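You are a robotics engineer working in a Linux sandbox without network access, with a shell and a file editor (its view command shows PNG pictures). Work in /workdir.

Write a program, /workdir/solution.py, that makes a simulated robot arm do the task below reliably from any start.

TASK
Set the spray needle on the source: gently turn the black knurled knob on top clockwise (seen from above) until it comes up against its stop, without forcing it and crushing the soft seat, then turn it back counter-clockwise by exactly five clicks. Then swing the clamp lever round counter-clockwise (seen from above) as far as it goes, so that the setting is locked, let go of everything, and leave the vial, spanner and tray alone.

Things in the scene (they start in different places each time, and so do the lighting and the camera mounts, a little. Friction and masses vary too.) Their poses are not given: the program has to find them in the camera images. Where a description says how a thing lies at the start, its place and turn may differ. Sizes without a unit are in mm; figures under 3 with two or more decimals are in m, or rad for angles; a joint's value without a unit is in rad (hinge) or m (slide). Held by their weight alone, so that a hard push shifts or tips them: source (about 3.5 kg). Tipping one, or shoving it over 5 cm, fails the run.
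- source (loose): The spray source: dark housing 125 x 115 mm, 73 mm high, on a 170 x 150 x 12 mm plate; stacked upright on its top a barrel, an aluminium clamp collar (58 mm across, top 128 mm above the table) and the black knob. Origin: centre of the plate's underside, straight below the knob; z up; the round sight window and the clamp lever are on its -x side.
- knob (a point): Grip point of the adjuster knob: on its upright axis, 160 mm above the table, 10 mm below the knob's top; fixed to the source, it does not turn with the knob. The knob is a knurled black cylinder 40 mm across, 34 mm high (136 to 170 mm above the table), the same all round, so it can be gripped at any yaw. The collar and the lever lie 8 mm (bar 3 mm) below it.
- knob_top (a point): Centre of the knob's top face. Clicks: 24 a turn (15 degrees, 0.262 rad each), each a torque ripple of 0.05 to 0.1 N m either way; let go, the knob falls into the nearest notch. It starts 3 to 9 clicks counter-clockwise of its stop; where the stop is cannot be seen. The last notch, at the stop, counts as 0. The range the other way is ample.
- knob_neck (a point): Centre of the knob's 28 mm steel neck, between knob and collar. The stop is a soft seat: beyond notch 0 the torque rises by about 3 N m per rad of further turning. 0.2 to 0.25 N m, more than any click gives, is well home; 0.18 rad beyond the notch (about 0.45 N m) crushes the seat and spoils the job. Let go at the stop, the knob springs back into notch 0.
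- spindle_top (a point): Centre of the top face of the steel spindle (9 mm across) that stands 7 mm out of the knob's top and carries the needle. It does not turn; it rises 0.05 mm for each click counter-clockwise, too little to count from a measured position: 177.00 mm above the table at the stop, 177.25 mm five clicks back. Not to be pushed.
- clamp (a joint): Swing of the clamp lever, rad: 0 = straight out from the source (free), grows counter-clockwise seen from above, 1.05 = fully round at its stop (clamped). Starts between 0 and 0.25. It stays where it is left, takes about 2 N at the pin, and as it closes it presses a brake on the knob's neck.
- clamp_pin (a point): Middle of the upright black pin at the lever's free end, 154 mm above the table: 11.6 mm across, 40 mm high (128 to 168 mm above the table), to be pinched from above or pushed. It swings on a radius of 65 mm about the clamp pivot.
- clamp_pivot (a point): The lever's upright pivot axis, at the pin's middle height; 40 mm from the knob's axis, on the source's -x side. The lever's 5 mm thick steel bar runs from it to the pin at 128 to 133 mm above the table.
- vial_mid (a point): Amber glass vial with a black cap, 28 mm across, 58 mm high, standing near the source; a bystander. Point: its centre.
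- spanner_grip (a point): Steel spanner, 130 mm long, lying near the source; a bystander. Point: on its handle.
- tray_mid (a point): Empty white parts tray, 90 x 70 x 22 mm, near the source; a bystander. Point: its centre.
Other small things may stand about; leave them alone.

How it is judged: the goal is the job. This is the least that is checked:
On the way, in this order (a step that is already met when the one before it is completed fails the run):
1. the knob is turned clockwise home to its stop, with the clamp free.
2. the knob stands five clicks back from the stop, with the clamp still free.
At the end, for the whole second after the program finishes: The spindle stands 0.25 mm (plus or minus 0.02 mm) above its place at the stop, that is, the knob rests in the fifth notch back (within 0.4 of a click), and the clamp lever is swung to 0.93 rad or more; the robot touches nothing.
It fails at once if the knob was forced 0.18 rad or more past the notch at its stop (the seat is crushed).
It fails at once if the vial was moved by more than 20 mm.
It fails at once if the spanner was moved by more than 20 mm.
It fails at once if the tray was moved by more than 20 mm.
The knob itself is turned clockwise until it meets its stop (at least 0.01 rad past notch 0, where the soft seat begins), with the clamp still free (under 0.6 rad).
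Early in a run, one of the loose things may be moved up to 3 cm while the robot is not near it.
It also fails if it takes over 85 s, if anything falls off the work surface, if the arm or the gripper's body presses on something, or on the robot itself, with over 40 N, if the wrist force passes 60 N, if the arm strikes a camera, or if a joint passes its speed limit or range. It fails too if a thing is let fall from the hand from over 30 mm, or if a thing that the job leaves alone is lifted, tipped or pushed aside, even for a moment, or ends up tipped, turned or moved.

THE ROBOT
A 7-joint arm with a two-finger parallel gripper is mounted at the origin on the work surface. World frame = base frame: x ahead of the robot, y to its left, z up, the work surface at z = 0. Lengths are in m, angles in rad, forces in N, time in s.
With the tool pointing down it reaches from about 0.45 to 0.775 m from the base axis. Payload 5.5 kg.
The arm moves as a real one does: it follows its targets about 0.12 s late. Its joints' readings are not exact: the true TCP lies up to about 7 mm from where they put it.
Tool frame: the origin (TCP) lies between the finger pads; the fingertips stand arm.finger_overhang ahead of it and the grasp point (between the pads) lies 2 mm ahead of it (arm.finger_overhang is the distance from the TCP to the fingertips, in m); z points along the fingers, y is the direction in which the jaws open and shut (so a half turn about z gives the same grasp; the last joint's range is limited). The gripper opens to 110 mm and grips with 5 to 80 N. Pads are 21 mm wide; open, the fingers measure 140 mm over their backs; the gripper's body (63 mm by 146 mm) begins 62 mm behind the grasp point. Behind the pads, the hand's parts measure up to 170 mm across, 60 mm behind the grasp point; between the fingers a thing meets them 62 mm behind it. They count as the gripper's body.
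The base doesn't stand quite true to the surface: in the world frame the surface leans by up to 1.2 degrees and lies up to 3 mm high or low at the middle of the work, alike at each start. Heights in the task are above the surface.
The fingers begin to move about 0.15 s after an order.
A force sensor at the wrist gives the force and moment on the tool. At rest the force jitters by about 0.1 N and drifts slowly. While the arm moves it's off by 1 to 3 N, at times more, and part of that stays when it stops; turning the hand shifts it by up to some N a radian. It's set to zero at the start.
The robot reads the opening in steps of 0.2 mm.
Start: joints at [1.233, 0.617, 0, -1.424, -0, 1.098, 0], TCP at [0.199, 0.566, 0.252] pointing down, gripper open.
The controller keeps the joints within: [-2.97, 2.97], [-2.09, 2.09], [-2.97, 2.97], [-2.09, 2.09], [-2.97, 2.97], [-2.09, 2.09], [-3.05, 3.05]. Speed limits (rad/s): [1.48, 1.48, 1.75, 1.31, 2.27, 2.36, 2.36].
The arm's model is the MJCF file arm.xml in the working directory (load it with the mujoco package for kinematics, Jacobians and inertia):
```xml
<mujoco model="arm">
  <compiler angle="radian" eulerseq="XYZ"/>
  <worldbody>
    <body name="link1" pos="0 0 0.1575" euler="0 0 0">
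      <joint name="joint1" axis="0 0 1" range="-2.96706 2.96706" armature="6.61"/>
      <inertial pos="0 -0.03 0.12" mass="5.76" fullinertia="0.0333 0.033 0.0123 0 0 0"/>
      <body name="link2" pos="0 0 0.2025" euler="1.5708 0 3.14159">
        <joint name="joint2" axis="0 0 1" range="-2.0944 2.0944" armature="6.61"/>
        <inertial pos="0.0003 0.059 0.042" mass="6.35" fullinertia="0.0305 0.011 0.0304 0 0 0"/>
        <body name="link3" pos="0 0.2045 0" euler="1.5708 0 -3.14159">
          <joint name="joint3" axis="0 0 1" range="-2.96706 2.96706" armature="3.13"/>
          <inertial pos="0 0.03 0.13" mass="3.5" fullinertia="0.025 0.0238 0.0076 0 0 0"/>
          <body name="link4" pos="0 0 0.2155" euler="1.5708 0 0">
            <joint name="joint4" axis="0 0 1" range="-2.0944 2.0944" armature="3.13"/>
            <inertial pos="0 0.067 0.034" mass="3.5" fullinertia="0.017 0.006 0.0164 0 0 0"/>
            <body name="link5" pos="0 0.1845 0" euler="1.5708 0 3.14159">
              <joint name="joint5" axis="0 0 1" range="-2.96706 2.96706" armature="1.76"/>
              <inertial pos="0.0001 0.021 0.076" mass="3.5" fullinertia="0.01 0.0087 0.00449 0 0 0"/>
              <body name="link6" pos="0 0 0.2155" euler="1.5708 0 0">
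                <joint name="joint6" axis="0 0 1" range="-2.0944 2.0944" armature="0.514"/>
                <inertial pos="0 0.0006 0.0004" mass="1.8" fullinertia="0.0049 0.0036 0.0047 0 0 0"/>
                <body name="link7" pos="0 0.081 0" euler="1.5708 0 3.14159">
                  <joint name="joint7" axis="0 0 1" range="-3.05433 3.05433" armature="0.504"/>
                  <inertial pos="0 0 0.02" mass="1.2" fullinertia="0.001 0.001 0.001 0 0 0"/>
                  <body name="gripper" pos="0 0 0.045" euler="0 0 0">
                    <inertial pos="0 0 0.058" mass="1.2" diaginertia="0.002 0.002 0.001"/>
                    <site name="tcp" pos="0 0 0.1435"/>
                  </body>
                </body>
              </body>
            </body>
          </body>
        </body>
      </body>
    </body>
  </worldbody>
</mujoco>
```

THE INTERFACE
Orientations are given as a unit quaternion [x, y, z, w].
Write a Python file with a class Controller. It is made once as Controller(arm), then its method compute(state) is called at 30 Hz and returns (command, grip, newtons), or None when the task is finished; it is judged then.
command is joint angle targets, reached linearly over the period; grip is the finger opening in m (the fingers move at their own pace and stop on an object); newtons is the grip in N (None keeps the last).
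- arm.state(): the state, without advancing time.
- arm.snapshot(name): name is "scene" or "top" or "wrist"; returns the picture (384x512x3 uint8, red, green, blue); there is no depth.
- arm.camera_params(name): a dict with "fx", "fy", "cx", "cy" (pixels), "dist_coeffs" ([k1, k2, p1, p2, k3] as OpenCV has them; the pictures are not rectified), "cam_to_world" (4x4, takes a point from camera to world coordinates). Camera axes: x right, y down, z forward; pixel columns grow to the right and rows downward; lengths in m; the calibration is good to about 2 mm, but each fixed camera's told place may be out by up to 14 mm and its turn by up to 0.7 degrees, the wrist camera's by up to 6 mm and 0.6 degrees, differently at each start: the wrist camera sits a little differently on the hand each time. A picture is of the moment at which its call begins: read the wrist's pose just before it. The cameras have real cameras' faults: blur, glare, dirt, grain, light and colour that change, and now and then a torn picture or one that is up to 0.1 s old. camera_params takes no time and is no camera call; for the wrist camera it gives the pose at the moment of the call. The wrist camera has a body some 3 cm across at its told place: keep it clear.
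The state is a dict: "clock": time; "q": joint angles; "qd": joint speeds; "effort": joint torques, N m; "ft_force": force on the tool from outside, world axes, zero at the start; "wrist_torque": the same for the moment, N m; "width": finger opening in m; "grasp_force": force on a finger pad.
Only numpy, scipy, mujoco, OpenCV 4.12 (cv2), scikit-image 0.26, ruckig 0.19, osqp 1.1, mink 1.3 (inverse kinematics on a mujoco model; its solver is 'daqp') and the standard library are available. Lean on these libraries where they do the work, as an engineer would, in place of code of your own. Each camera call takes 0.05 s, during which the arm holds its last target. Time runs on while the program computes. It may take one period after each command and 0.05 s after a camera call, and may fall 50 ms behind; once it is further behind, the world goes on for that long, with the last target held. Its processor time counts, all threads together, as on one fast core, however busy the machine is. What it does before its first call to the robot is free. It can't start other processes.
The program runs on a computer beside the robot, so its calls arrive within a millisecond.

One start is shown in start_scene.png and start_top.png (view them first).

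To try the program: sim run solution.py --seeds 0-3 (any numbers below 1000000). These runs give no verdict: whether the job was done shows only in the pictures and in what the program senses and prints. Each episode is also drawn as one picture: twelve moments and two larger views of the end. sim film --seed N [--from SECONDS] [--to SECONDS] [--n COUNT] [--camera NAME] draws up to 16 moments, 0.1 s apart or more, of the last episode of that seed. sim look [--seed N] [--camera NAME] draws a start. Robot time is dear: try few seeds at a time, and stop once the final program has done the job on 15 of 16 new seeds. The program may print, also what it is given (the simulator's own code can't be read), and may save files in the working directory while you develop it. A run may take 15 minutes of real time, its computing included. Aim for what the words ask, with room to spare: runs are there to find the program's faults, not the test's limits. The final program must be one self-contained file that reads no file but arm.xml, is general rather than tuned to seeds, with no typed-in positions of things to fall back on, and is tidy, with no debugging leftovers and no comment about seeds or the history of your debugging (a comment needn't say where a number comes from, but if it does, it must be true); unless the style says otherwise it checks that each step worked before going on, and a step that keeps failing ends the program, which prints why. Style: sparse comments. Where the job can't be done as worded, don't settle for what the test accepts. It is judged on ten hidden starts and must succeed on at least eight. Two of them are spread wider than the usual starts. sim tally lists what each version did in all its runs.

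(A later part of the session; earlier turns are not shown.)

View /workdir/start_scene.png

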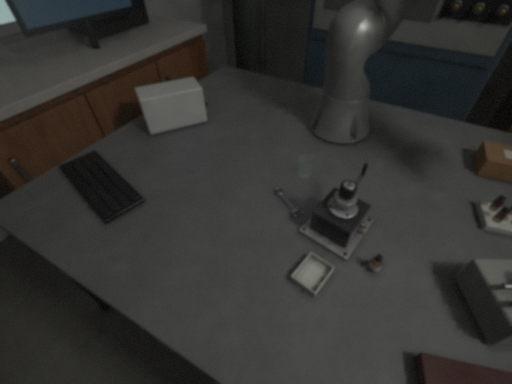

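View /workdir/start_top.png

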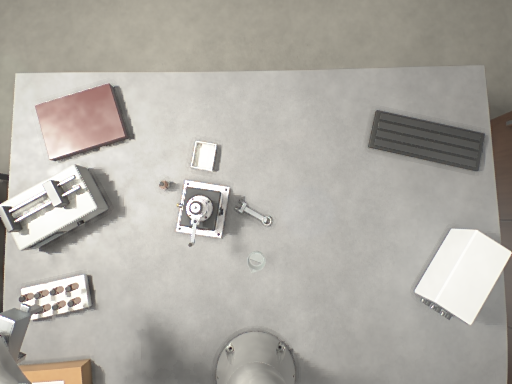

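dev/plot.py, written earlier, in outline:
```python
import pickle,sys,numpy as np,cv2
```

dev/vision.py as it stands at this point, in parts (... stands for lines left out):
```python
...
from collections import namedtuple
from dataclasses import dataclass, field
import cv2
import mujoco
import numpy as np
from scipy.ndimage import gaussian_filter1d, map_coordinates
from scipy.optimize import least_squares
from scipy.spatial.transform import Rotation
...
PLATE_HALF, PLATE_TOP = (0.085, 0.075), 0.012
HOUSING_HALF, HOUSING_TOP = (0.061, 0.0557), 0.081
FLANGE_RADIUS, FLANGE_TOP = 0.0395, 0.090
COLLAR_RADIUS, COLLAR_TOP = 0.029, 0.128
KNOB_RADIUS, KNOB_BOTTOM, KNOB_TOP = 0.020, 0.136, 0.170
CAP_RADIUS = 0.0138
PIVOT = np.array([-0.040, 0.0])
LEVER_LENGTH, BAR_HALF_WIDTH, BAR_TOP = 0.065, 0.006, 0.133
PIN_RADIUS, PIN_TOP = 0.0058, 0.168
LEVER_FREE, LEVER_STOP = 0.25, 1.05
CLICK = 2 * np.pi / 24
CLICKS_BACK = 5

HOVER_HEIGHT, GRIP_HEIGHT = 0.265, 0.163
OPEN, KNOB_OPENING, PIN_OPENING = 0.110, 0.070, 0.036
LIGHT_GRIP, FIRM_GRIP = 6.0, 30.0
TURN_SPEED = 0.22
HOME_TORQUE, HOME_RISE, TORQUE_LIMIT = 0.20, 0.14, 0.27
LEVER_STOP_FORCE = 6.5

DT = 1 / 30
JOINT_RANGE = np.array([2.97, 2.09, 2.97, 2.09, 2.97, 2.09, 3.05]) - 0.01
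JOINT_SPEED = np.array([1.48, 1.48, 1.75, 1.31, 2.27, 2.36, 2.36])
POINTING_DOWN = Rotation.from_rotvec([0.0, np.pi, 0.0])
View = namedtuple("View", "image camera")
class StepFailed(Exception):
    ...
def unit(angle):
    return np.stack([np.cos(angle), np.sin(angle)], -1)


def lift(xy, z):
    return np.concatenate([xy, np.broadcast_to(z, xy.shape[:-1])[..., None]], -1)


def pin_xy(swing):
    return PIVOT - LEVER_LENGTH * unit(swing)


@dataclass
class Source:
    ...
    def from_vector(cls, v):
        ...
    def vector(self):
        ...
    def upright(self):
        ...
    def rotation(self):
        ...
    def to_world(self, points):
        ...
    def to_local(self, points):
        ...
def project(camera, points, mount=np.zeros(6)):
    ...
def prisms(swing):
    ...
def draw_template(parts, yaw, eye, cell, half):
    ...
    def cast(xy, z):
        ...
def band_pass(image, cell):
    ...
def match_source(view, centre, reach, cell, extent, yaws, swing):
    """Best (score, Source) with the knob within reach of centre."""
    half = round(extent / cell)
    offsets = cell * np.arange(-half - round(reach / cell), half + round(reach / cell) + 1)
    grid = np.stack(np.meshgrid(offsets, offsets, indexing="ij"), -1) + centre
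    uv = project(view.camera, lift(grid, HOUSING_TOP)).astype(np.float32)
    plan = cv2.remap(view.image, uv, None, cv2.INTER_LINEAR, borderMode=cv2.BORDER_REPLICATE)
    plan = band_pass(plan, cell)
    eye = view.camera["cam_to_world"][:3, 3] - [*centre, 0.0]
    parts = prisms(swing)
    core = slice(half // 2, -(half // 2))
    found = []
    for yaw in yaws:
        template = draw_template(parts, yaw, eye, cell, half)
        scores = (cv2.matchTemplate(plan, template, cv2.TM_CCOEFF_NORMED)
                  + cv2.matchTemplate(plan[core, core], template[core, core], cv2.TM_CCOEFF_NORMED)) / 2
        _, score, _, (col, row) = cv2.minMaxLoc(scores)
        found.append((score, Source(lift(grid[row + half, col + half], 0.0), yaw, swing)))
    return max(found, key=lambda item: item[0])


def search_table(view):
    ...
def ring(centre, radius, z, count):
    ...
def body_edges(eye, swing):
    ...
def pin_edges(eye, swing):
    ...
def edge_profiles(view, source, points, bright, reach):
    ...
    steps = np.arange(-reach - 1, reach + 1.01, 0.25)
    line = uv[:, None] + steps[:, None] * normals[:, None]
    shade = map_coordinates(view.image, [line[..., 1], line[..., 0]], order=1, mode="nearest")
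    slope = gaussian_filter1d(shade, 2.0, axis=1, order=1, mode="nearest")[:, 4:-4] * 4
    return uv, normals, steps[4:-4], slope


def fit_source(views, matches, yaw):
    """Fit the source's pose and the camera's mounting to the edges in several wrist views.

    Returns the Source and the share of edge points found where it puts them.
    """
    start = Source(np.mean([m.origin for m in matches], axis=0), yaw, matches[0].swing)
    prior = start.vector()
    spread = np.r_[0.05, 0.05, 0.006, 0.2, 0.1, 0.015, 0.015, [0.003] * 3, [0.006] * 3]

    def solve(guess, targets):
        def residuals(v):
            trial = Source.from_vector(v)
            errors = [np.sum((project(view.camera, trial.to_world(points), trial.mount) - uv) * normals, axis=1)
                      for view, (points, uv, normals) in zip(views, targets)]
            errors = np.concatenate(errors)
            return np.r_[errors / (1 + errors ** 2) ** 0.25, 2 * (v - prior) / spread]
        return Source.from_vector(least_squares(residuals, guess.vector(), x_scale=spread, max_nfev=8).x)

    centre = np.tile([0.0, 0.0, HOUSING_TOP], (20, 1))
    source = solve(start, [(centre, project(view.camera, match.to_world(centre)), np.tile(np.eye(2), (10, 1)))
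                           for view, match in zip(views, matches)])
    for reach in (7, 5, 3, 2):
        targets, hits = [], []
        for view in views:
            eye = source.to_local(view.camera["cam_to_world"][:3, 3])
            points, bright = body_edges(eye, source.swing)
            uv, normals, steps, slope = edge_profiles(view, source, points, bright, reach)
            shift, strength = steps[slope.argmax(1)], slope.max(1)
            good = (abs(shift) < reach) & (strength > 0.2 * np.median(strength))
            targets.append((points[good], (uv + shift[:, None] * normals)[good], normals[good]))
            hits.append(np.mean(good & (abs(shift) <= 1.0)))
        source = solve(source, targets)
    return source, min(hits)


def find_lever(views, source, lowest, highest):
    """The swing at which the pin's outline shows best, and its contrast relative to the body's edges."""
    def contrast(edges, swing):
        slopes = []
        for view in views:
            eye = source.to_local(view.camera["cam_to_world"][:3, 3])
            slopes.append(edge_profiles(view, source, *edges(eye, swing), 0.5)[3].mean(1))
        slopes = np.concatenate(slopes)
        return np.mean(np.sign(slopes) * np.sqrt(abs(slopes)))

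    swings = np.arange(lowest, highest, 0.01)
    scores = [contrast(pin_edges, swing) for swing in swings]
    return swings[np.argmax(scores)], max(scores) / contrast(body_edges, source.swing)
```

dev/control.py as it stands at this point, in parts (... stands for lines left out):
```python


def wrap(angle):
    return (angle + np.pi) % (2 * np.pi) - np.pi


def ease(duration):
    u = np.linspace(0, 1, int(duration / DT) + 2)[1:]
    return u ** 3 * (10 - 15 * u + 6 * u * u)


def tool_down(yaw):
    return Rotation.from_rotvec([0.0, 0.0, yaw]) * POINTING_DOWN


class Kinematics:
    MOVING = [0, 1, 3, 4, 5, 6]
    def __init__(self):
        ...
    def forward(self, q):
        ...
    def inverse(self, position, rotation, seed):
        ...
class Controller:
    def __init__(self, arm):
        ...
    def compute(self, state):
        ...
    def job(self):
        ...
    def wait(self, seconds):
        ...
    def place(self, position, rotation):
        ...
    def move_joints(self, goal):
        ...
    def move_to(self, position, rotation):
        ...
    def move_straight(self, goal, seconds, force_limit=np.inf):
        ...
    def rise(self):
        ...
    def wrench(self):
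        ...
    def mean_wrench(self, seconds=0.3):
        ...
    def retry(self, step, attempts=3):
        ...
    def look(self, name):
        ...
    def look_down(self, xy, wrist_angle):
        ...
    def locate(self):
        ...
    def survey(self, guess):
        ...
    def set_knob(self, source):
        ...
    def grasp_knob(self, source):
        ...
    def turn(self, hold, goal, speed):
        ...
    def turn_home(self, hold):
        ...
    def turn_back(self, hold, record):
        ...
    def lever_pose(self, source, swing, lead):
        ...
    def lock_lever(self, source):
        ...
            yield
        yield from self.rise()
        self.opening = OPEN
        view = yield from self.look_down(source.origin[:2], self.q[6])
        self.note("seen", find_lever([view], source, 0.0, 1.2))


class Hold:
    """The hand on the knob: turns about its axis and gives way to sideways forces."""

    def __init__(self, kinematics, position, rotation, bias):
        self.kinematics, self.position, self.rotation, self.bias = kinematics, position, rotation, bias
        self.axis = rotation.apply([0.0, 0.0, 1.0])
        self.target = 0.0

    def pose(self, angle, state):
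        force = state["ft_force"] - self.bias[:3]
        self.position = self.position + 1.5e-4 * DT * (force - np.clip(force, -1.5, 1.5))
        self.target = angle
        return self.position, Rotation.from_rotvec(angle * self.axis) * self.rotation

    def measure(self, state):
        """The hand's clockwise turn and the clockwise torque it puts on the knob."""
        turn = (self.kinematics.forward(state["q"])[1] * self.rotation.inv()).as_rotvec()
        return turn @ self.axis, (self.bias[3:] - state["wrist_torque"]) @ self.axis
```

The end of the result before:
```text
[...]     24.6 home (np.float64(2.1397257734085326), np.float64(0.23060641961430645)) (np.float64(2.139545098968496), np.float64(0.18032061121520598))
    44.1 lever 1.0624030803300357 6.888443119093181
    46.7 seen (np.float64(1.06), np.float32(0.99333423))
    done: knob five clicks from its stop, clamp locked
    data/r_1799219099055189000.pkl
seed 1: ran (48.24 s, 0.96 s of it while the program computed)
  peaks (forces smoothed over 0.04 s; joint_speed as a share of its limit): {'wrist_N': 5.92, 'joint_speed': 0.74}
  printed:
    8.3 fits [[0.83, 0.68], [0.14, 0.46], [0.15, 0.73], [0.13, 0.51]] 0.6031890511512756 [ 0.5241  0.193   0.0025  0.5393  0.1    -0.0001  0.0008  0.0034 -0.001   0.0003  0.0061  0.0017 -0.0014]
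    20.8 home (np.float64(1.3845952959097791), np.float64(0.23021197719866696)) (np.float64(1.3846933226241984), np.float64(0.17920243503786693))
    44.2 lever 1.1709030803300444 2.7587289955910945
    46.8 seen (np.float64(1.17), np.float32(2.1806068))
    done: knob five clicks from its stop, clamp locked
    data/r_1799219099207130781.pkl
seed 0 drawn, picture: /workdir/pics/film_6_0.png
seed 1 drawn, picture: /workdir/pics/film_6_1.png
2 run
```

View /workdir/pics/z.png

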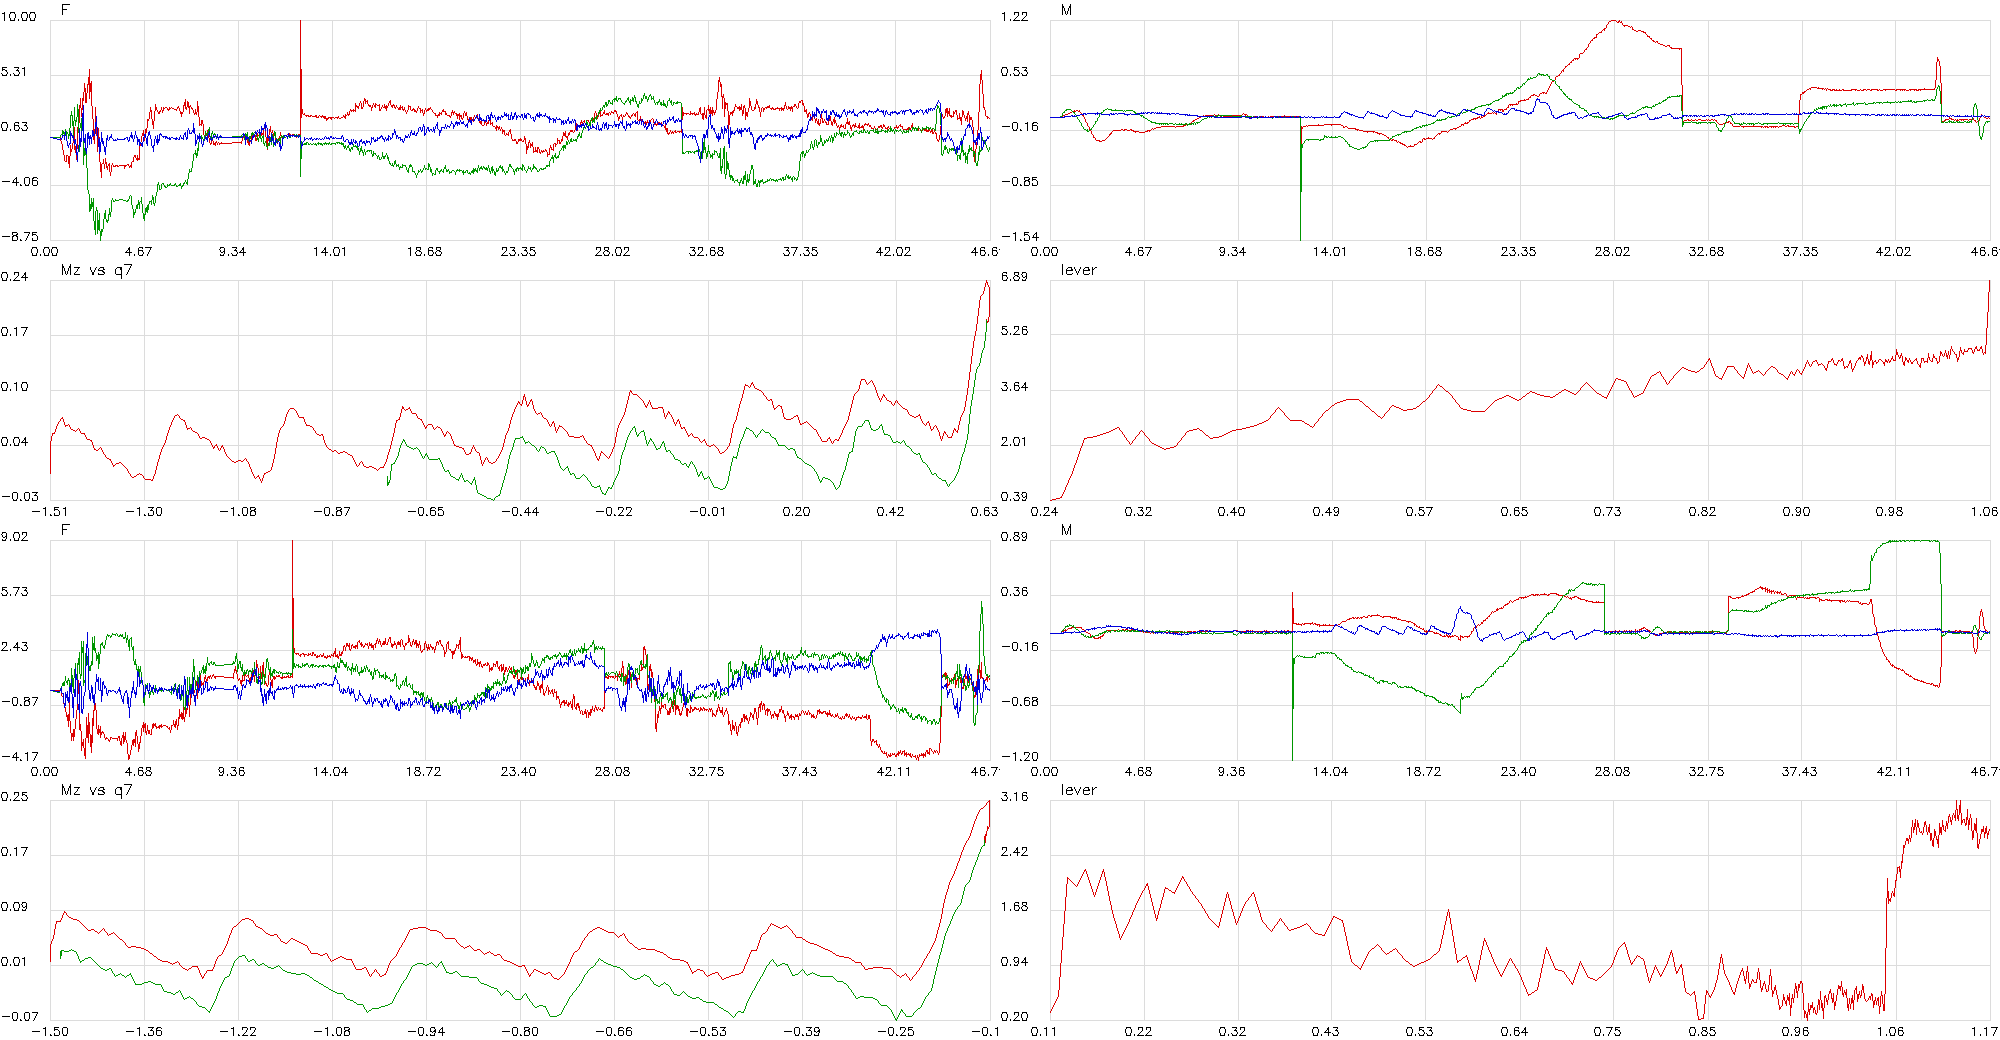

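```bash
cd /workdir; cat > dev/t4.py <<'E'
import sys;sys.path.insert(0,'dev')
from plot import *
rows=[]
for fn in sys.argv[1:]:
    log,views,trace,notes=pickle.load(open(fn,'rb'))
    t=np.array([l[0]['clock'] for l in log]);F=np.array([l[0]['ft_force'] for l in log]);M=np.array([l[0]['wrist_torque'] for l in log])
    G=np.cross(M,[0,0,-1])/.15
    m=np.array([l[2][-1:]==['lock_lever'] for l in log]); k=np.array(['set_knob' in l[2] for l in log])
    rows.append(np.hstack([panel([(t[m],G[m,0]),(t[m],G[m,1]),(t[m],np.hypot(*G[m,:2].T))],'lever F from M',h=400),panel([(t[k],(G-F)[k,i]*.15) for i in range(2)],'bend',h=400)]))
cv2.imwrite('pics/z.png',np.vstack(rows))
E
python dev/t4.py $(ls data/r_* | tail -2)
```

View /workdir/pics/z.png

View /workdir/pics/film_6_1.png

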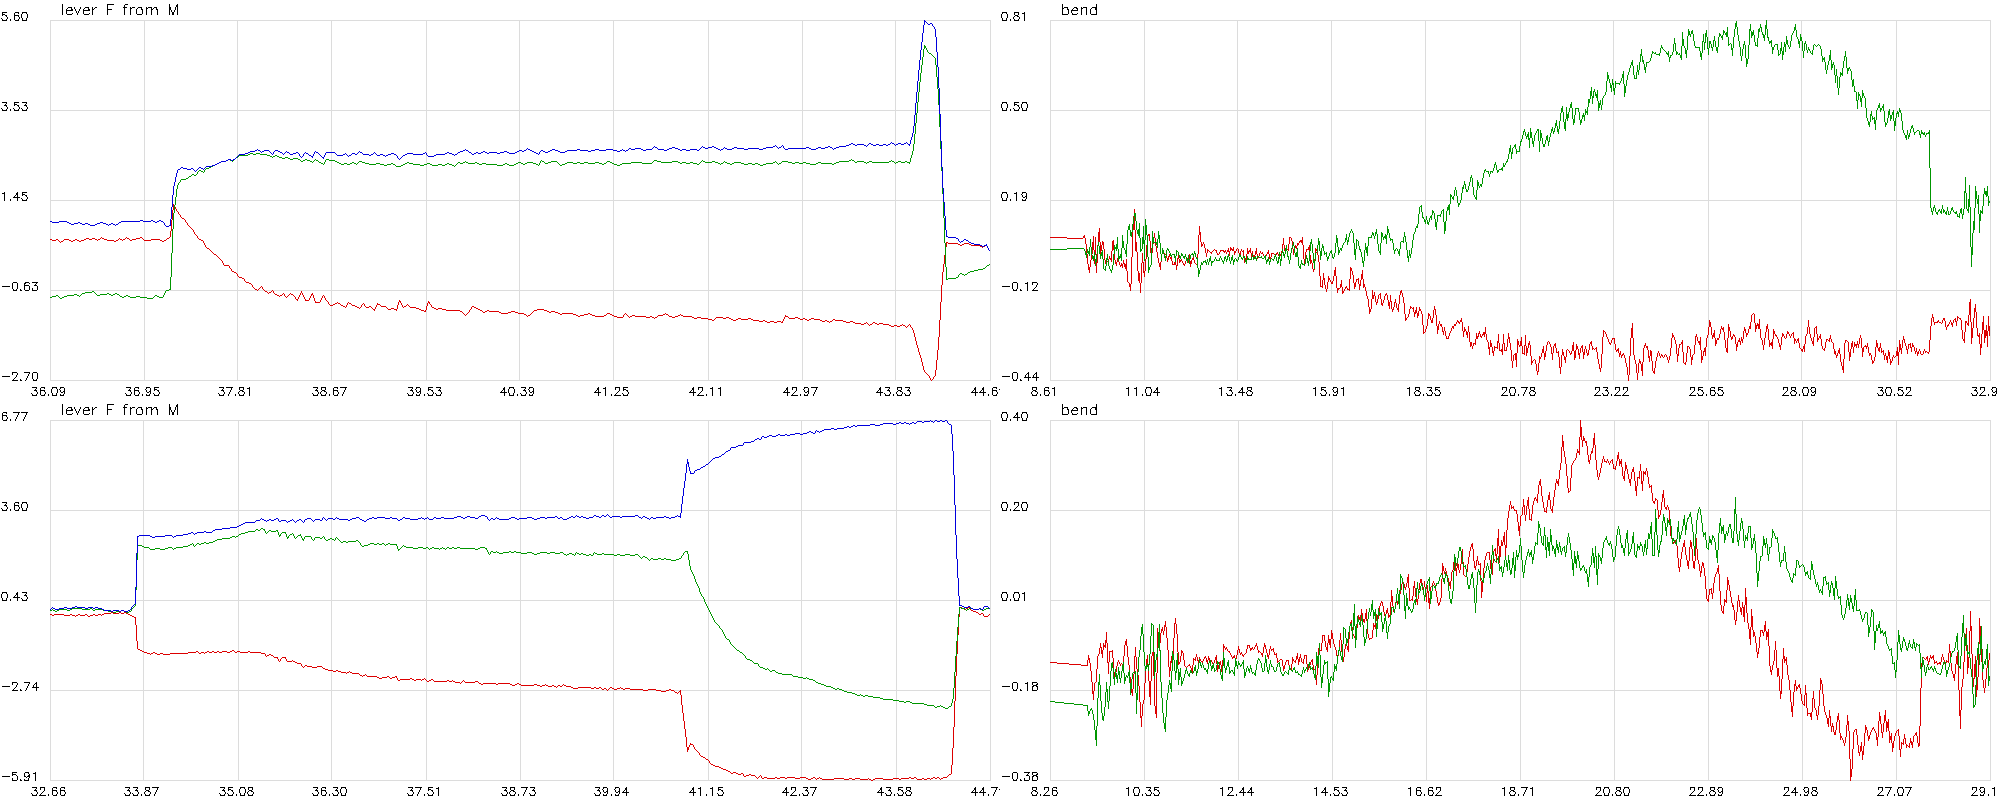

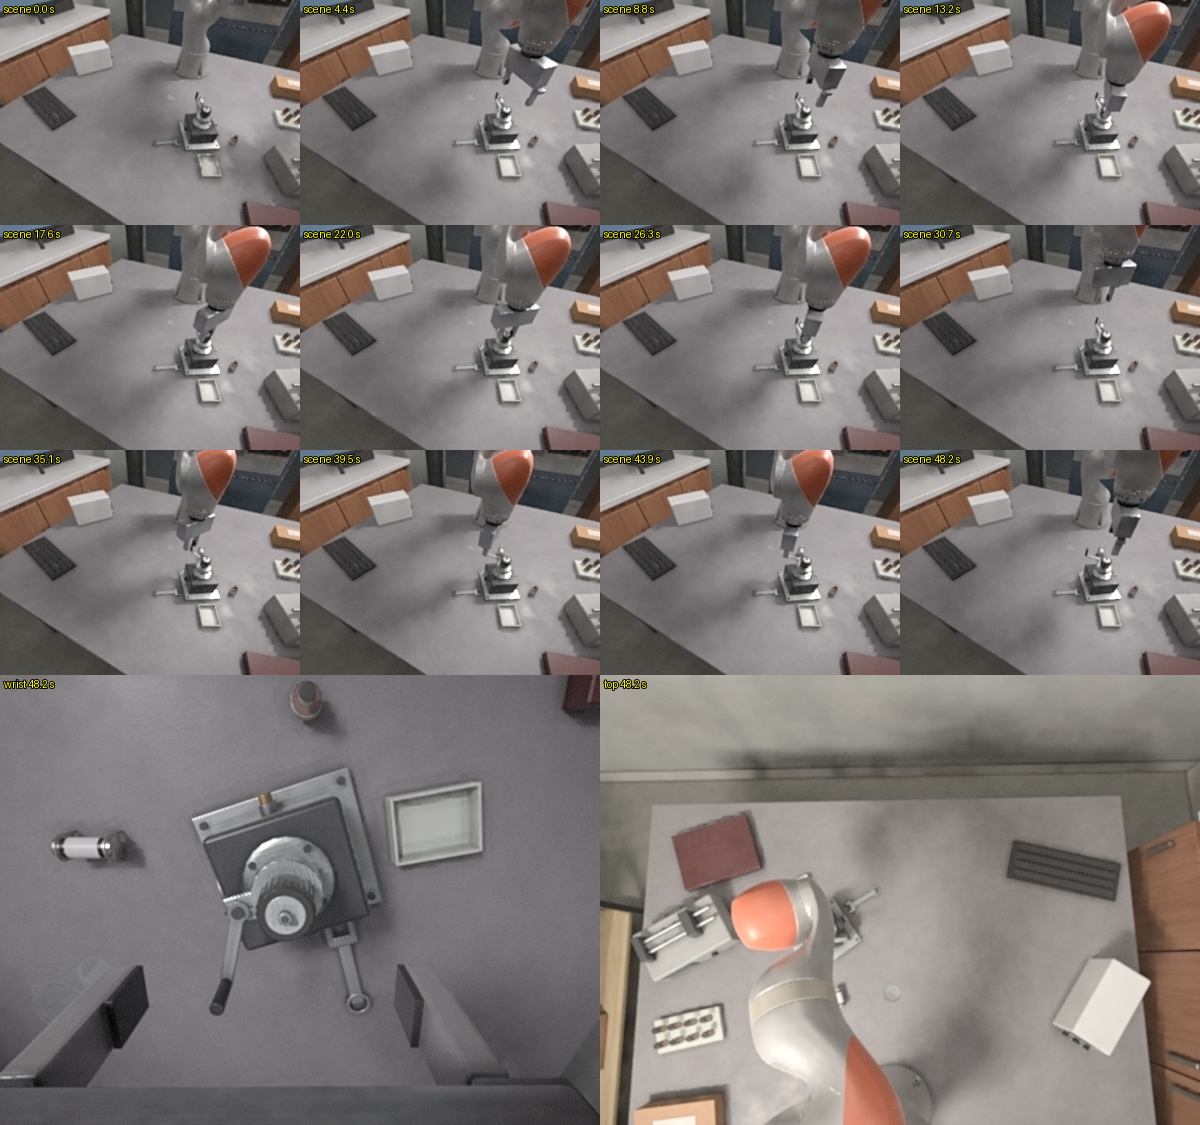

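```bash
cd /workdir; python - <<'E'
s=open('dev/vision.py').read()
a=s.index('TURN_SPEED'); b=s.index('DT = ')
s=s[:a]+'''TURN_SPEED = 0.22
SEAT_RISE, TORQUE_LIMIT = 0.20, 0.30
LEVER_STOP_STEP, LEVER_FORCE_LIMIT = 0.8, 7.0
SENSOR_TO_TCP = 0.145

'''+s[b:]
a=s.index('def fit_source'); b=s.index('def find_lever')
s=s[:a]+'''def solve_pose(views, targets, guess, prior, spread):
    """Robust least squares on the pixel distances from model points to their targets."""
    def residuals(v):
        trial = Source.from_vector(v)
        errors = np.concatenate([
            np.sum((project(view.camera, trial.to_world(points), trial.mount) - uv) * normals, axis=1)
            for view, (points, uv, normals) in zip(views, targets)])
        return np.r_[errors / (1 + errors ** 2) ** 0.25, 2 * (v - prior.vector()) / spread]

    return Source.from_vector(least_squares(residuals, guess.vector(), x_scale=spread, max_nfev=8).x)


def fit_edges(views, source, prior, spread):
    """The Source that fits the edges best, and the share of them found in the worst view."""
    for reach in (7, 5, 3, 2):
        targets, hits = [], []
        for view in views:
            points, bright = body_edges(source.to_local(eye_of(view)), source.swing)
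            uv, normals, steps, slope = edge_profiles(view, source, points, bright, reach)
            shift, strength = steps[slope.argmax(1)], slope.max(1)
            good = (abs(shift) < reach) & (strength > 0.2 * np.median(strength))
            targets.append((points[good], (uv + shift[:, None] * normals)[good], normals[good]))
            hits.append(np.mean(good & (abs(shift) <= 1.0)))
        source = solve_pose(views, targets, source, prior, spread)
    return source, min(hits)


def fit_source(views, matches, yaw):
    """Fit the source's pose and the camera's mounting, starting from one template match per view."""
    prior = Source(np.mean([match.origin for match in matches], axis=0), yaw, matches[0].swing)
    centre = np.tile([0.0, 0.0, HOUSING_TOP], (20, 1))
    targets = [(centre, project(view.camera, match.to_world(centre)), np.tile(np.eye(2), (10, 1)))
               for view, match in zip(views, matches)]
    return fit_edges(views, solve_pose(views, targets, prior, prior, SURVEY_SPREAD), prior, SURVEY_SPREAD)


'''+s[b:]
s=s.replace('view.camera["cam_to_world"][:3, 3]','eye_of(view)')
s=s.replace('''def pin_xy(''','''def wrap(angle):
    return (angle + np.pi) % (2 * np.pi) - np.pi


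def eye_of(view):
    return view.camera["cam_to_world"][:3, 3]


def pin_xy(''')
s=s.replace('''
View = ''','''
# How far each entry of Source.vector() may plausibly be from its prior.
SURVEY_SPREAD = np.r_[0.05, 0.05, 0.006, 0.2, 0.1, 0.015, 0.015, [0.003] * 3, [0.006] * 3]
RECHECK_SPREAD = np.r_[0.01, 0.01, 1e-4, 0.1, [1e-4] * 9]

View = ''')
open('dev/vision.py','w').write(s)

c=open('dev/control.py').read()
c=c[c.index('def ease'):c.index('class Controller')]
c='\n\n'+'''def nearest_notch(record, angle):
    """The notch nearest to angle, from the phase of the click ripple in (angle, torque) rows."""
    angles, torques = np.transpose(record)
    phase = 2 * np.pi * (angles - angle) / CLICK
    basis = np.column_stack([np.sin(phase), np.cos(phase), np.ones_like(phase), angles])
    sine, cosine = np.linalg.lstsq(basis, torques, rcond=None)[0][:2]
    if np.hypot(sine, cosine) < 0.012:
        raise StepFailed("no clicks can be felt")
    return angle - np.arctan2(cosine, sine) * CLICK / (2 * np.pi)


def beyond(values, band):
    return values - np.clip(values, -band, band)


'''+c+'''class Hold:
    """The hand on the knob: turns about its axis and gives way to side forces and bending."""

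    def __init__(self, kinematics, position, rotation, bias):
        self.kinematics, self.position, self.rotation, self.bias = kinematics, position, rotation, bias
        self.axis = rotation.apply([0.0, 0.0, 1.0])
        self.tilt = np.zeros(3)
        self.angle = 0.0

    def pose(self, angle, wrench):
        force, moment = np.split(wrench - self.bias, 2)
        bending = (moment - np.cross(SENSOR_TO_TCP * self.axis, force)) * [1, 1, 0]
        self.position = self.position + 1.5e-4 * DT * beyond(force, 1.5)
        self.tilt = np.clip(self.tilt + 0.02 * DT * beyond(bending, 0.2), -0.03, 0.03)
        self.angle = angle
        return self.position, (Rotation.from_rotvec(self.tilt) * Rotation.from_rotvec(angle * self.axis)
                               * self.rotation)

    def measure(self, q, wrench):
        """The hand's clockwise turn and the clockwise torque it puts on the knob."""
        rotation = self.kinematics.forward(q)[1]
        turn = (rotation * self.rotation.inv()).as_rotvec() @ self.axis
        return turn, (self.bias - wrench)[3:] @ rotation.apply([0.0, 0.0, 1.0])


class Controller:
    def __init__(self, arm):
        self.arm = arm
        self.kinematics = Kinematics()
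        self.state = arm.state()
        self.q = self.parked = np.array(self.state["q"], float)
        self.opening, self.grip = OPEN, LIGHT_GRIP
        self.source = None
        self.steps = self.job()

    def compute(self, state):
        self.state = state
        try:
            next(self.steps)
        except StopIteration:
            return None
        return self.q, self.opening, self.grip

    def job(self):
        try:
            yield from self.retry(self.set_knob)
            yield from self.retry(self.lock_lever)
            print("done: knob five clicks back from its stop, clamp locked")
        except StepFailed as failure:
            print("stopped:", failure)

    def retry(self, step, attempts=3):
        for attempts_left in reversed(range(attempts)):
            try:
                return (yield from step())
            except StepFailed as failure:
                yield from self.withdraw()
                if not attempts_left:
                    raise
                print("trying again:", failure)

    # Motion and sensing

    def wait(self, seconds):
        for _ in range(round(seconds / DT)):
            yield

    def place(self, position, rotation):
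        self.q = self.kinematics.inverse(position, rotation, self.q)

    def move_joints(self, goal):
        start = self.q
        for s in ease(max(0.5, 1.875 * np.max(abs(goal - start) / (0.75 * JOINT_SPEED)))):
            self.q = start + s * (goal - start)
            yield

    def hover(self, xy, rotation):
        seed = self.q.copy()
        seed[0] = np.arctan2(xy[1], xy[0])
        seed[6] = wrap(seed[0] - (rotation * POINTING_DOWN.inv()).as_rotvec()[2])
        yield from self.move_joints(self.kinematics.inverse(np.r_[xy, HOVER_HEIGHT], rotation, seed))

    def move_to_height(self, height, seconds):
        start, rotation = self.kinematics.forward(self.q)
        for s in ease(seconds):
            self.place(start + [0.0, 0.0, s * (height - start[2])], rotation)
            yield

    def descend(self, position, rotation):
        """Come down on a pose from above; returns the sensor's reading at rest there."""
        yield from self.hover(position[:2], rotation)
        yield from self.wait(0.2)
        bias = self.wrench()
        for _ in self.move_to_height(position[2], 1.8):
            yield
            if np.linalg.norm((self.wrench() - bias)[:3]) > 10.0:
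                self.q = np.array(self.state["q"])
                raise StepFailed("the fingers met something on the way down")
        yield from self.wait(0.3)
        readings = []
        for _ in self.wait(0.3):
            yield
            readings.append(self.wrench())
        return np.mean(readings, axis=0)

    def withdraw(self):
        if self.opening < PIN_OPENING:
            self.opening = KNOB_OPENING
            yield from self.wait(0.7)
        yield from self.move_to_height(HOVER_HEIGHT, 1.0)
        self.opening = OPEN

    def wrench(self):
        return np.r_[self.state["ft_force"], self.state["wrist_torque"]]

    # Finding the source

    def look(self, name):
        """The median of three pictures, which drops a torn or stale one."""
        camera = self.arm.camera_params(name)
        shots = [cv2.cvtColor(self.arm.snapshot(name), cv2.COLOR_RGB2GRAY) for _ in range(3)]
        return View(cv2.GaussianBlur(np.median(shots, axis=0).astype(np.float32), (0, 0), 0.7), camera)

    def look_down(self, xy, wrist_angle):
        yield from self.hover(xy, tool_down(np.arctan2(xy[1], xy[0]) - wrist_angle))
        yield from self.wait(0.4)
        return self.look("wrist")

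    def locate(self):
        """Bring the wrist camera over the source; returns its rough pose and that view."""
        if self.source:
            guesses = [self.source]
        else:
            if self.q is not self.parked:
                yield from self.move_joints(self.parked)
                yield from self.wait(0.3)
            guesses = search_table(self.look("top"))[:3]
        for guess in guesses:
            view = yield from self.look_down(guess.origin[:2], 2.1)
            score, source = match_source(view, guess.origin[:2], 0.07, 0.003, 0.092,
                                         np.radians(np.arange(0, 360, 6)), LEVER_FREE / 2)
            self.note("match", score)
            if score > 0.45:
                return source, view
        self.source = None
        raise StepFailed("the source was not found")

    def survey(self):
        """View the source from three sides, so that the camera's mounting error shows and drops out."""
        rough, view = yield from self.locate()
        xy, views = rough.origin[:2], [view]
        for wrist_angle in (0.3, GRASP_WRIST_ANGLE):
            views.append((yield from self.look_down(xy, wrist_angle)))
        yaws = rough.yaw + np.radians(np.arange(-9, 10, 3))
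        matches = [match_source(view, xy, 0.04, 0.002, 0.092, yaws, rough.swing)[1] for view in views]
        yaw = np.median([match.yaw for match in matches])
        fits = []
        for quarter in range(4):
            source, agreement = fit_source(views, matches, yaw + quarter * np.pi / 2)
            source.swing, contrast = find_lever(views, source, -0.05, LEVER_FREE + 0.06)
            fits.append((contrast, agreement, source))
        contrast, agreement, source = max(fits, key=lambda fit: fit[0] + fit[1])
        self.note("fits", [np.round(f[:2], 2).tolist() for f in fits], source.vector())
        if agreement < 0.4 or contrast < 0.25:
            self.source = None
            raise StepFailed("the wrist pictures do not agree on the source's pose")
        self.source = source

    def recheck(self, wrist_angle):
        """Update the source's place and the lever's swing from one more wrist view."""
        self.opening = OPEN
        view = yield from self.look_down(self.source.origin[:2], wrist_angle)
        source, agreement = fit_edges([view], self.source, self.source, RECHECK_SPREAD)
        source.swing, contrast = find_lever([view], source, -0.05, LEVER_STOP + 0.1)
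        self.note("recheck", round(agreement, 2), round(contrast, 2), source.swing, (source.vector() - self.source.vector())[[0, 1, 3]])
        if agreement < 0.4 or contrast < 0.25:
            raise StepFailed("the lever cannot be made out")
        self.source = source

    # The knob

    def set_knob(self):
        yield from self.survey()
        hold = yield from self.grasp_knob()
        home = yield from self.turn_home(hold)
        yield from self.turn_back(hold, home)
        yield from self.withdraw()

    def grasp_knob(self):
        position = self.source.to_world([0.0, 0.0, GRIP_HEIGHT])
        rotation = self.source.upright() * tool_down(np.arctan2(position[1], position[0]) - GRASP_WRIST_ANGLE)
        self.opening, self.grip = KNOB_OPENING, LIGHT_GRIP
        hold = Hold(self.kinematics, position, rotation, (yield from self.descend(position, rotation)))
        for seconds in np.arange(0.0, 2.4, DT):
            self.opening = np.interp(seconds, [0.0, 0.4, 1.5, 1.8], [KNOB_OPENING, 0.046, 0.036, 0.0])
            self.grip = np.interp(seconds, [1.6, 2.0], [LIGHT_GRIP, FIRM_GRIP])
            self.place(*hold.pose(0.0, self.wrench()))
            yield
        if abs(self.state["width"] - 2 * KNOB_RADIUS) > 0.003 or self.state["grasp_force"] < FIRM_GRIP / 2:
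            raise StepFailed("the knob is not between the pads")
        return hold

    def turn(self, hold, goal, record):
        """Turn the held knob to goal, clockwise positive, adding (angle, torque) rows to record."""
        for angle in np.linspace(hold.angle, goal, int(abs(goal - hold.angle) / (TURN_SPEED * DT)) + 2)[1:]:
            self.place(*hold.pose(angle, self.wrench()))
            yield
            record.append(hold.measure(self.state["q"], self.wrench()))

    def halt(self, hold):
        """Stop where the hand is now, not where its lagging target is."""
        self.place(*hold.pose(hold.measure(self.state["q"], self.wrench())[0], self.wrench()))
        yield from self.wait(0.3)

    def turn_home(self, hold):
        """Turn clockwise until the seat is felt; returns the hand's angle at notch 0."""
        record = [(0.0, 0.0)]
        for _ in self.turn(hold, 10 * CLICK, record):
            angles, torques = np.transpose(record)
            # The mean over one whole earlier click is free of ripple and tracks the sensor's drift.
            earlier = abs(angles[-1] - angles - CLICK) < CLICK / 2
            level = torques[earlier].mean() if angles[-1] > 1.5 * CLICK else 0.0
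            if torques[-1] > min(level + SEAT_RISE, TORQUE_LIMIT):
                break
            yield
        else:
            yield from self.halt(hold)
            raise StepFailed("no stop within ten clicks")
        yield from self.halt(hold)
        seated = angles[-1]
        clicking = np.array(record)[(angles > 0.05) & (angles < seated - 0.6 * CLICK)]
        if len(clicking) == 0 or np.ptp(clicking[:, 0]) < CLICK:
            yield from self.turn(hold, seated - 3.25 * CLICK, [])
            raise StepFailed("the knob resisted before enough clicks were felt")
        home = nearest_notch(clicking, seated - 0.06)
        self.note("home", home / CLICK, "past", seated - home, "torque", torques[-1], level)
        if not 0.015 < seated - home < 0.15:
            yield from self.turn(hold, home - 3 * CLICK, [])
            raise StepFailed("the resistance was not at the seat")
        return home

    def turn_back(self, hold, home):
        goal, record = home - CLICKS_BACK * CLICK, []
        yield from self.turn(hold, goal, record)
        record = np.array(record)
        # Each click must be felt where it is due, or the knob has slipped in the grip.
        for click in range(CLICKS_BACK):
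            crest = home - (click + 0.5) * CLICK
            due = crest - CLICK / 2
            felt = nearest_notch(record[(abs(record[:, 0] - crest) < 0.75 * CLICK) & (record[:, 0] < home)], due)
            self.slips.append(round(felt - due, 3))
            if abs(felt - due) > 0.25 * CLICK:
                raise StepFailed("the knob slipped in the grip")
        self.note("back", self.slips, hold.tilt)
        yield from self.wait(0.4)

    # The lever

    def lock_lever(self):
        if self.lever_tried:
            yield from self.recheck(self.lever_view())
        self.lever_tried = True
        yield from self.push_lever()
        yield from self.withdraw()
        yield from self.recheck(self.lever_view())
        if self.source.swing < LEVER_STOP - 0.07:
            raise StepFailed("the lever is short of its stop")

    def lever_view(self):
        """A wrist angle at which the closed lever shows between the fingers."""
        return np.clip(wrap(self.q[0] - self.source.yaw - 0.7), -2.9, 2.9)

    def lever_pose(self, swing, lead):
        """Tool pose with the jaws across the pin's path and their middle lead ahead of the pin."""
        source = self.source
        position = source.to_world(lift(pin_xy(swing) - lead * unit(swing + np.pi / 2), GRIP_HEIGHT))
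        heading = source.yaw + LEVER_STOP / 2 - np.arctan2(source.origin[1], source.origin[0])
        flip = np.pi if abs(wrap(heading)) > 2.0 else 0.0
        # Close to the base the elbow runs out of range unless the tool points a little inwards.
        radius = np.linalg.norm(position[:2])
        inward = Rotation.from_rotvec(np.cross([0.0, 0.0, 1.0], position) / radius * max(0.0, 0.425 - radius) / 0.27)
        return position, inward * source.rotation() * tool_down(swing + flip)

    def push_lever(self):
        """Straddle the pin and carry it round on one pad until the force steps up at the stop."""
        swing, lead, pushes = self.source.swing, PIN_OPENING / 2 - PIN_RADIUS, []
        self.opening = PIN_OPENING
        bias = yield from self.descend(*self.lever_pose(swing, 0.0))
        for s in ease(1.0):
            self.place(*self.lever_pose(swing, s * (lead - 0.002)))
            yield
        swing -= 0.03
        at_stop = False
        while not at_stop and swing < LEVER_STOP + 0.08:
            swing += DT * np.clip(LEVER_STOP - 0.03 - swing, 0.035, 0.3 if len(pushes) > 20 else 0.08)
            self.place(*self.lever_pose(swing, lead))
            yield
            # The moment gives the side force with far less noise than the force reading does.
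            pushes.append(np.linalg.norm((self.wrench() - bias)[3:5]) / SENSOR_TO_TCP)
            self.trace.append((swing, pushes[-1]))
            if pushes[-1] > LEVER_FORCE_LIMIT:
                break
            at_stop = (swing > LEVER_STOP - 0.1 and len(pushes) > 20
                       and pushes[-1] > max(np.median(pushes[-20:-5]), 1.0) + LEVER_STOP_STEP)
        self.note("lever", swing, pushes[-1], np.median(pushes[-20:-5]), at_stop)
        for s in ease(0.6):
            self.place(*self.lever_pose(swing - 0.006, (1 - s) * lead))
            yield
'''
c=c.replace('''        self.source = None
        self.steps''','''        self.source = None
        self.lever_tried = False
        self.steps''')
open('dev/control.py','w').write(c)
s=open('dev/vision.py').read()
s=s.replace('TURN_SPEED = 0.22','GRASP_WRIST_ANGLE, TURN_SPEED = -1.5, 0.22')
open('dev/vision.py','w').write(s)
E
sed -i 's/s.trace=\[\];/s.trace=[]; s.slips=[];/' dev/wrap.py
cat dev/vision.py dev/control.py dev/wrap.py > dev/try.py; sim run dev/try.py --seeds 1-3; python dev/plot.py $(ls data/r_* | tail -3)
```

View /workdir/pics/z.png

```text
seed 1: ran (45.43 s, 1.11 s of it while the program computed)
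  peaks (forces smoothed over 0.04 s; joint_speed as a share of its limit): {'wrist_N': 4.32, 'joint_speed': 0.74}
  printed:
    3.1 match 0.6027987003326416
    8.1 fits [[0.7, 0.63], [0.08, 0.49], [0.11, 0.68], [0.05, 0.51]] [ 0.524   0.1922  0.002   0.5405  0.1    -0.005   0.0014  0.0038 -0.0001  0.0005  0.0105  0.0001 -0.0017]
    21.2 home 4.976887916257969 past 0.07433118484582057 torque 0.2110364128540178 0.00985641964141393
    27.5 back [np.float64(0.006), np.float64(0.004), np.float64(0.003), np.float64(0.006), np.float64(0.002)] [ 0.0104 -0.0028  0.    ]
    41.3 lever 1.0540971458058523 4.310767185756749 3.5023120003737658 True
    43.9 recheck 0.78 0.98 1.0600000000000003 [-0.0002  0.0006 -0.0035]
    done: knob five clicks back from its stop, clamp locked
    data/r_1799219385232339052.pkl
seed 2: ran (47.98 s, 1.07 s of it while the program computed)
  peaks (forces smoothed over 0.04 s; joint_speed as a share of its limit): {'wrist_N': 4.18, 'joint_speed': 0.74}
  printed:
    3.1 match 0.584918737411499
    8.1 fits [[0.87, 0.65], [0.13, 0.52], [0.17, 0.73], [0.1, 0.52]] [ 0.6553  0.006   0.0007  5.7816  0.2     0.0093 -0.0005 -0.0006 -0.0015 -0.0003  0.0117 -0.0034 -0.0025]
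    23.0 home 6.562039649608413 past 0.06997650462082672 torque 0.24219108072077816 0.03814010538595548
    29.3 back [np.float64(0.009), np.float64(0.007), np.float64(0.007), np.float64(0.008), np.float64(0.002)] [ 0.0015 -0.0042  0.    ]
    43.7 lever 1.0762638124725208 5.077866515594139 3.939656882610672 True
    46.5 recheck 0.9 0.94 1.0500000000000003 [ 0.0002 -0.0002  0.0058]
    done: knob five clicks back from its stop, clamp locked
    data/r_1799219387079584062.pkl
seed 3: ran (44.9 s, 1.08 s of it while the program computed)
  peaks (forces smoothed over 0.04 s; joint_speed as a share of its limit): {'wrist_N': 3.42, 'joint_speed': 0.74}
  printed:
    3.6 match 0.7226487398147583
    8.6 fits [[0.77, 0.87], [0.11, 0.41], [0.12, 0.87], [0.14, 0.52]] [ 0.4977 -0.1978  0.002   0.0927  0.11    0.0021 -0.0034 -0.0001  0.0022  0.0013  0.0098  0.0013  0.0012]
    20.5 home 3.969455768212255 past 0.07395744818671979 torque 0.2397032866423472 0.03144265853039846
    26.8 back [np.float64(0.007), np.float64(0.005), np.float64(0.006), np.float64(0.007), np.float64(0.003)] [0.0001 0.     0.    ]
    40.8 lever 1.06576381247252 4.303795396249719 3.065050093793108 True
    43.4 recheck 0.78 0.88 1.0600000000000003 [0.0002 0.0005 0.0009]
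    done: knob five clicks back from its stop, clamp locked
    data/r_1799219386030660415.pkl
seed 1 drawn, picture: /workdir/pics/film_9_1.png
seed 2 drawn, picture: /workdir/pics/film_9_2.png
seed 3 drawn, picture: /workdir/pics/film_9_3.png
3 run
```

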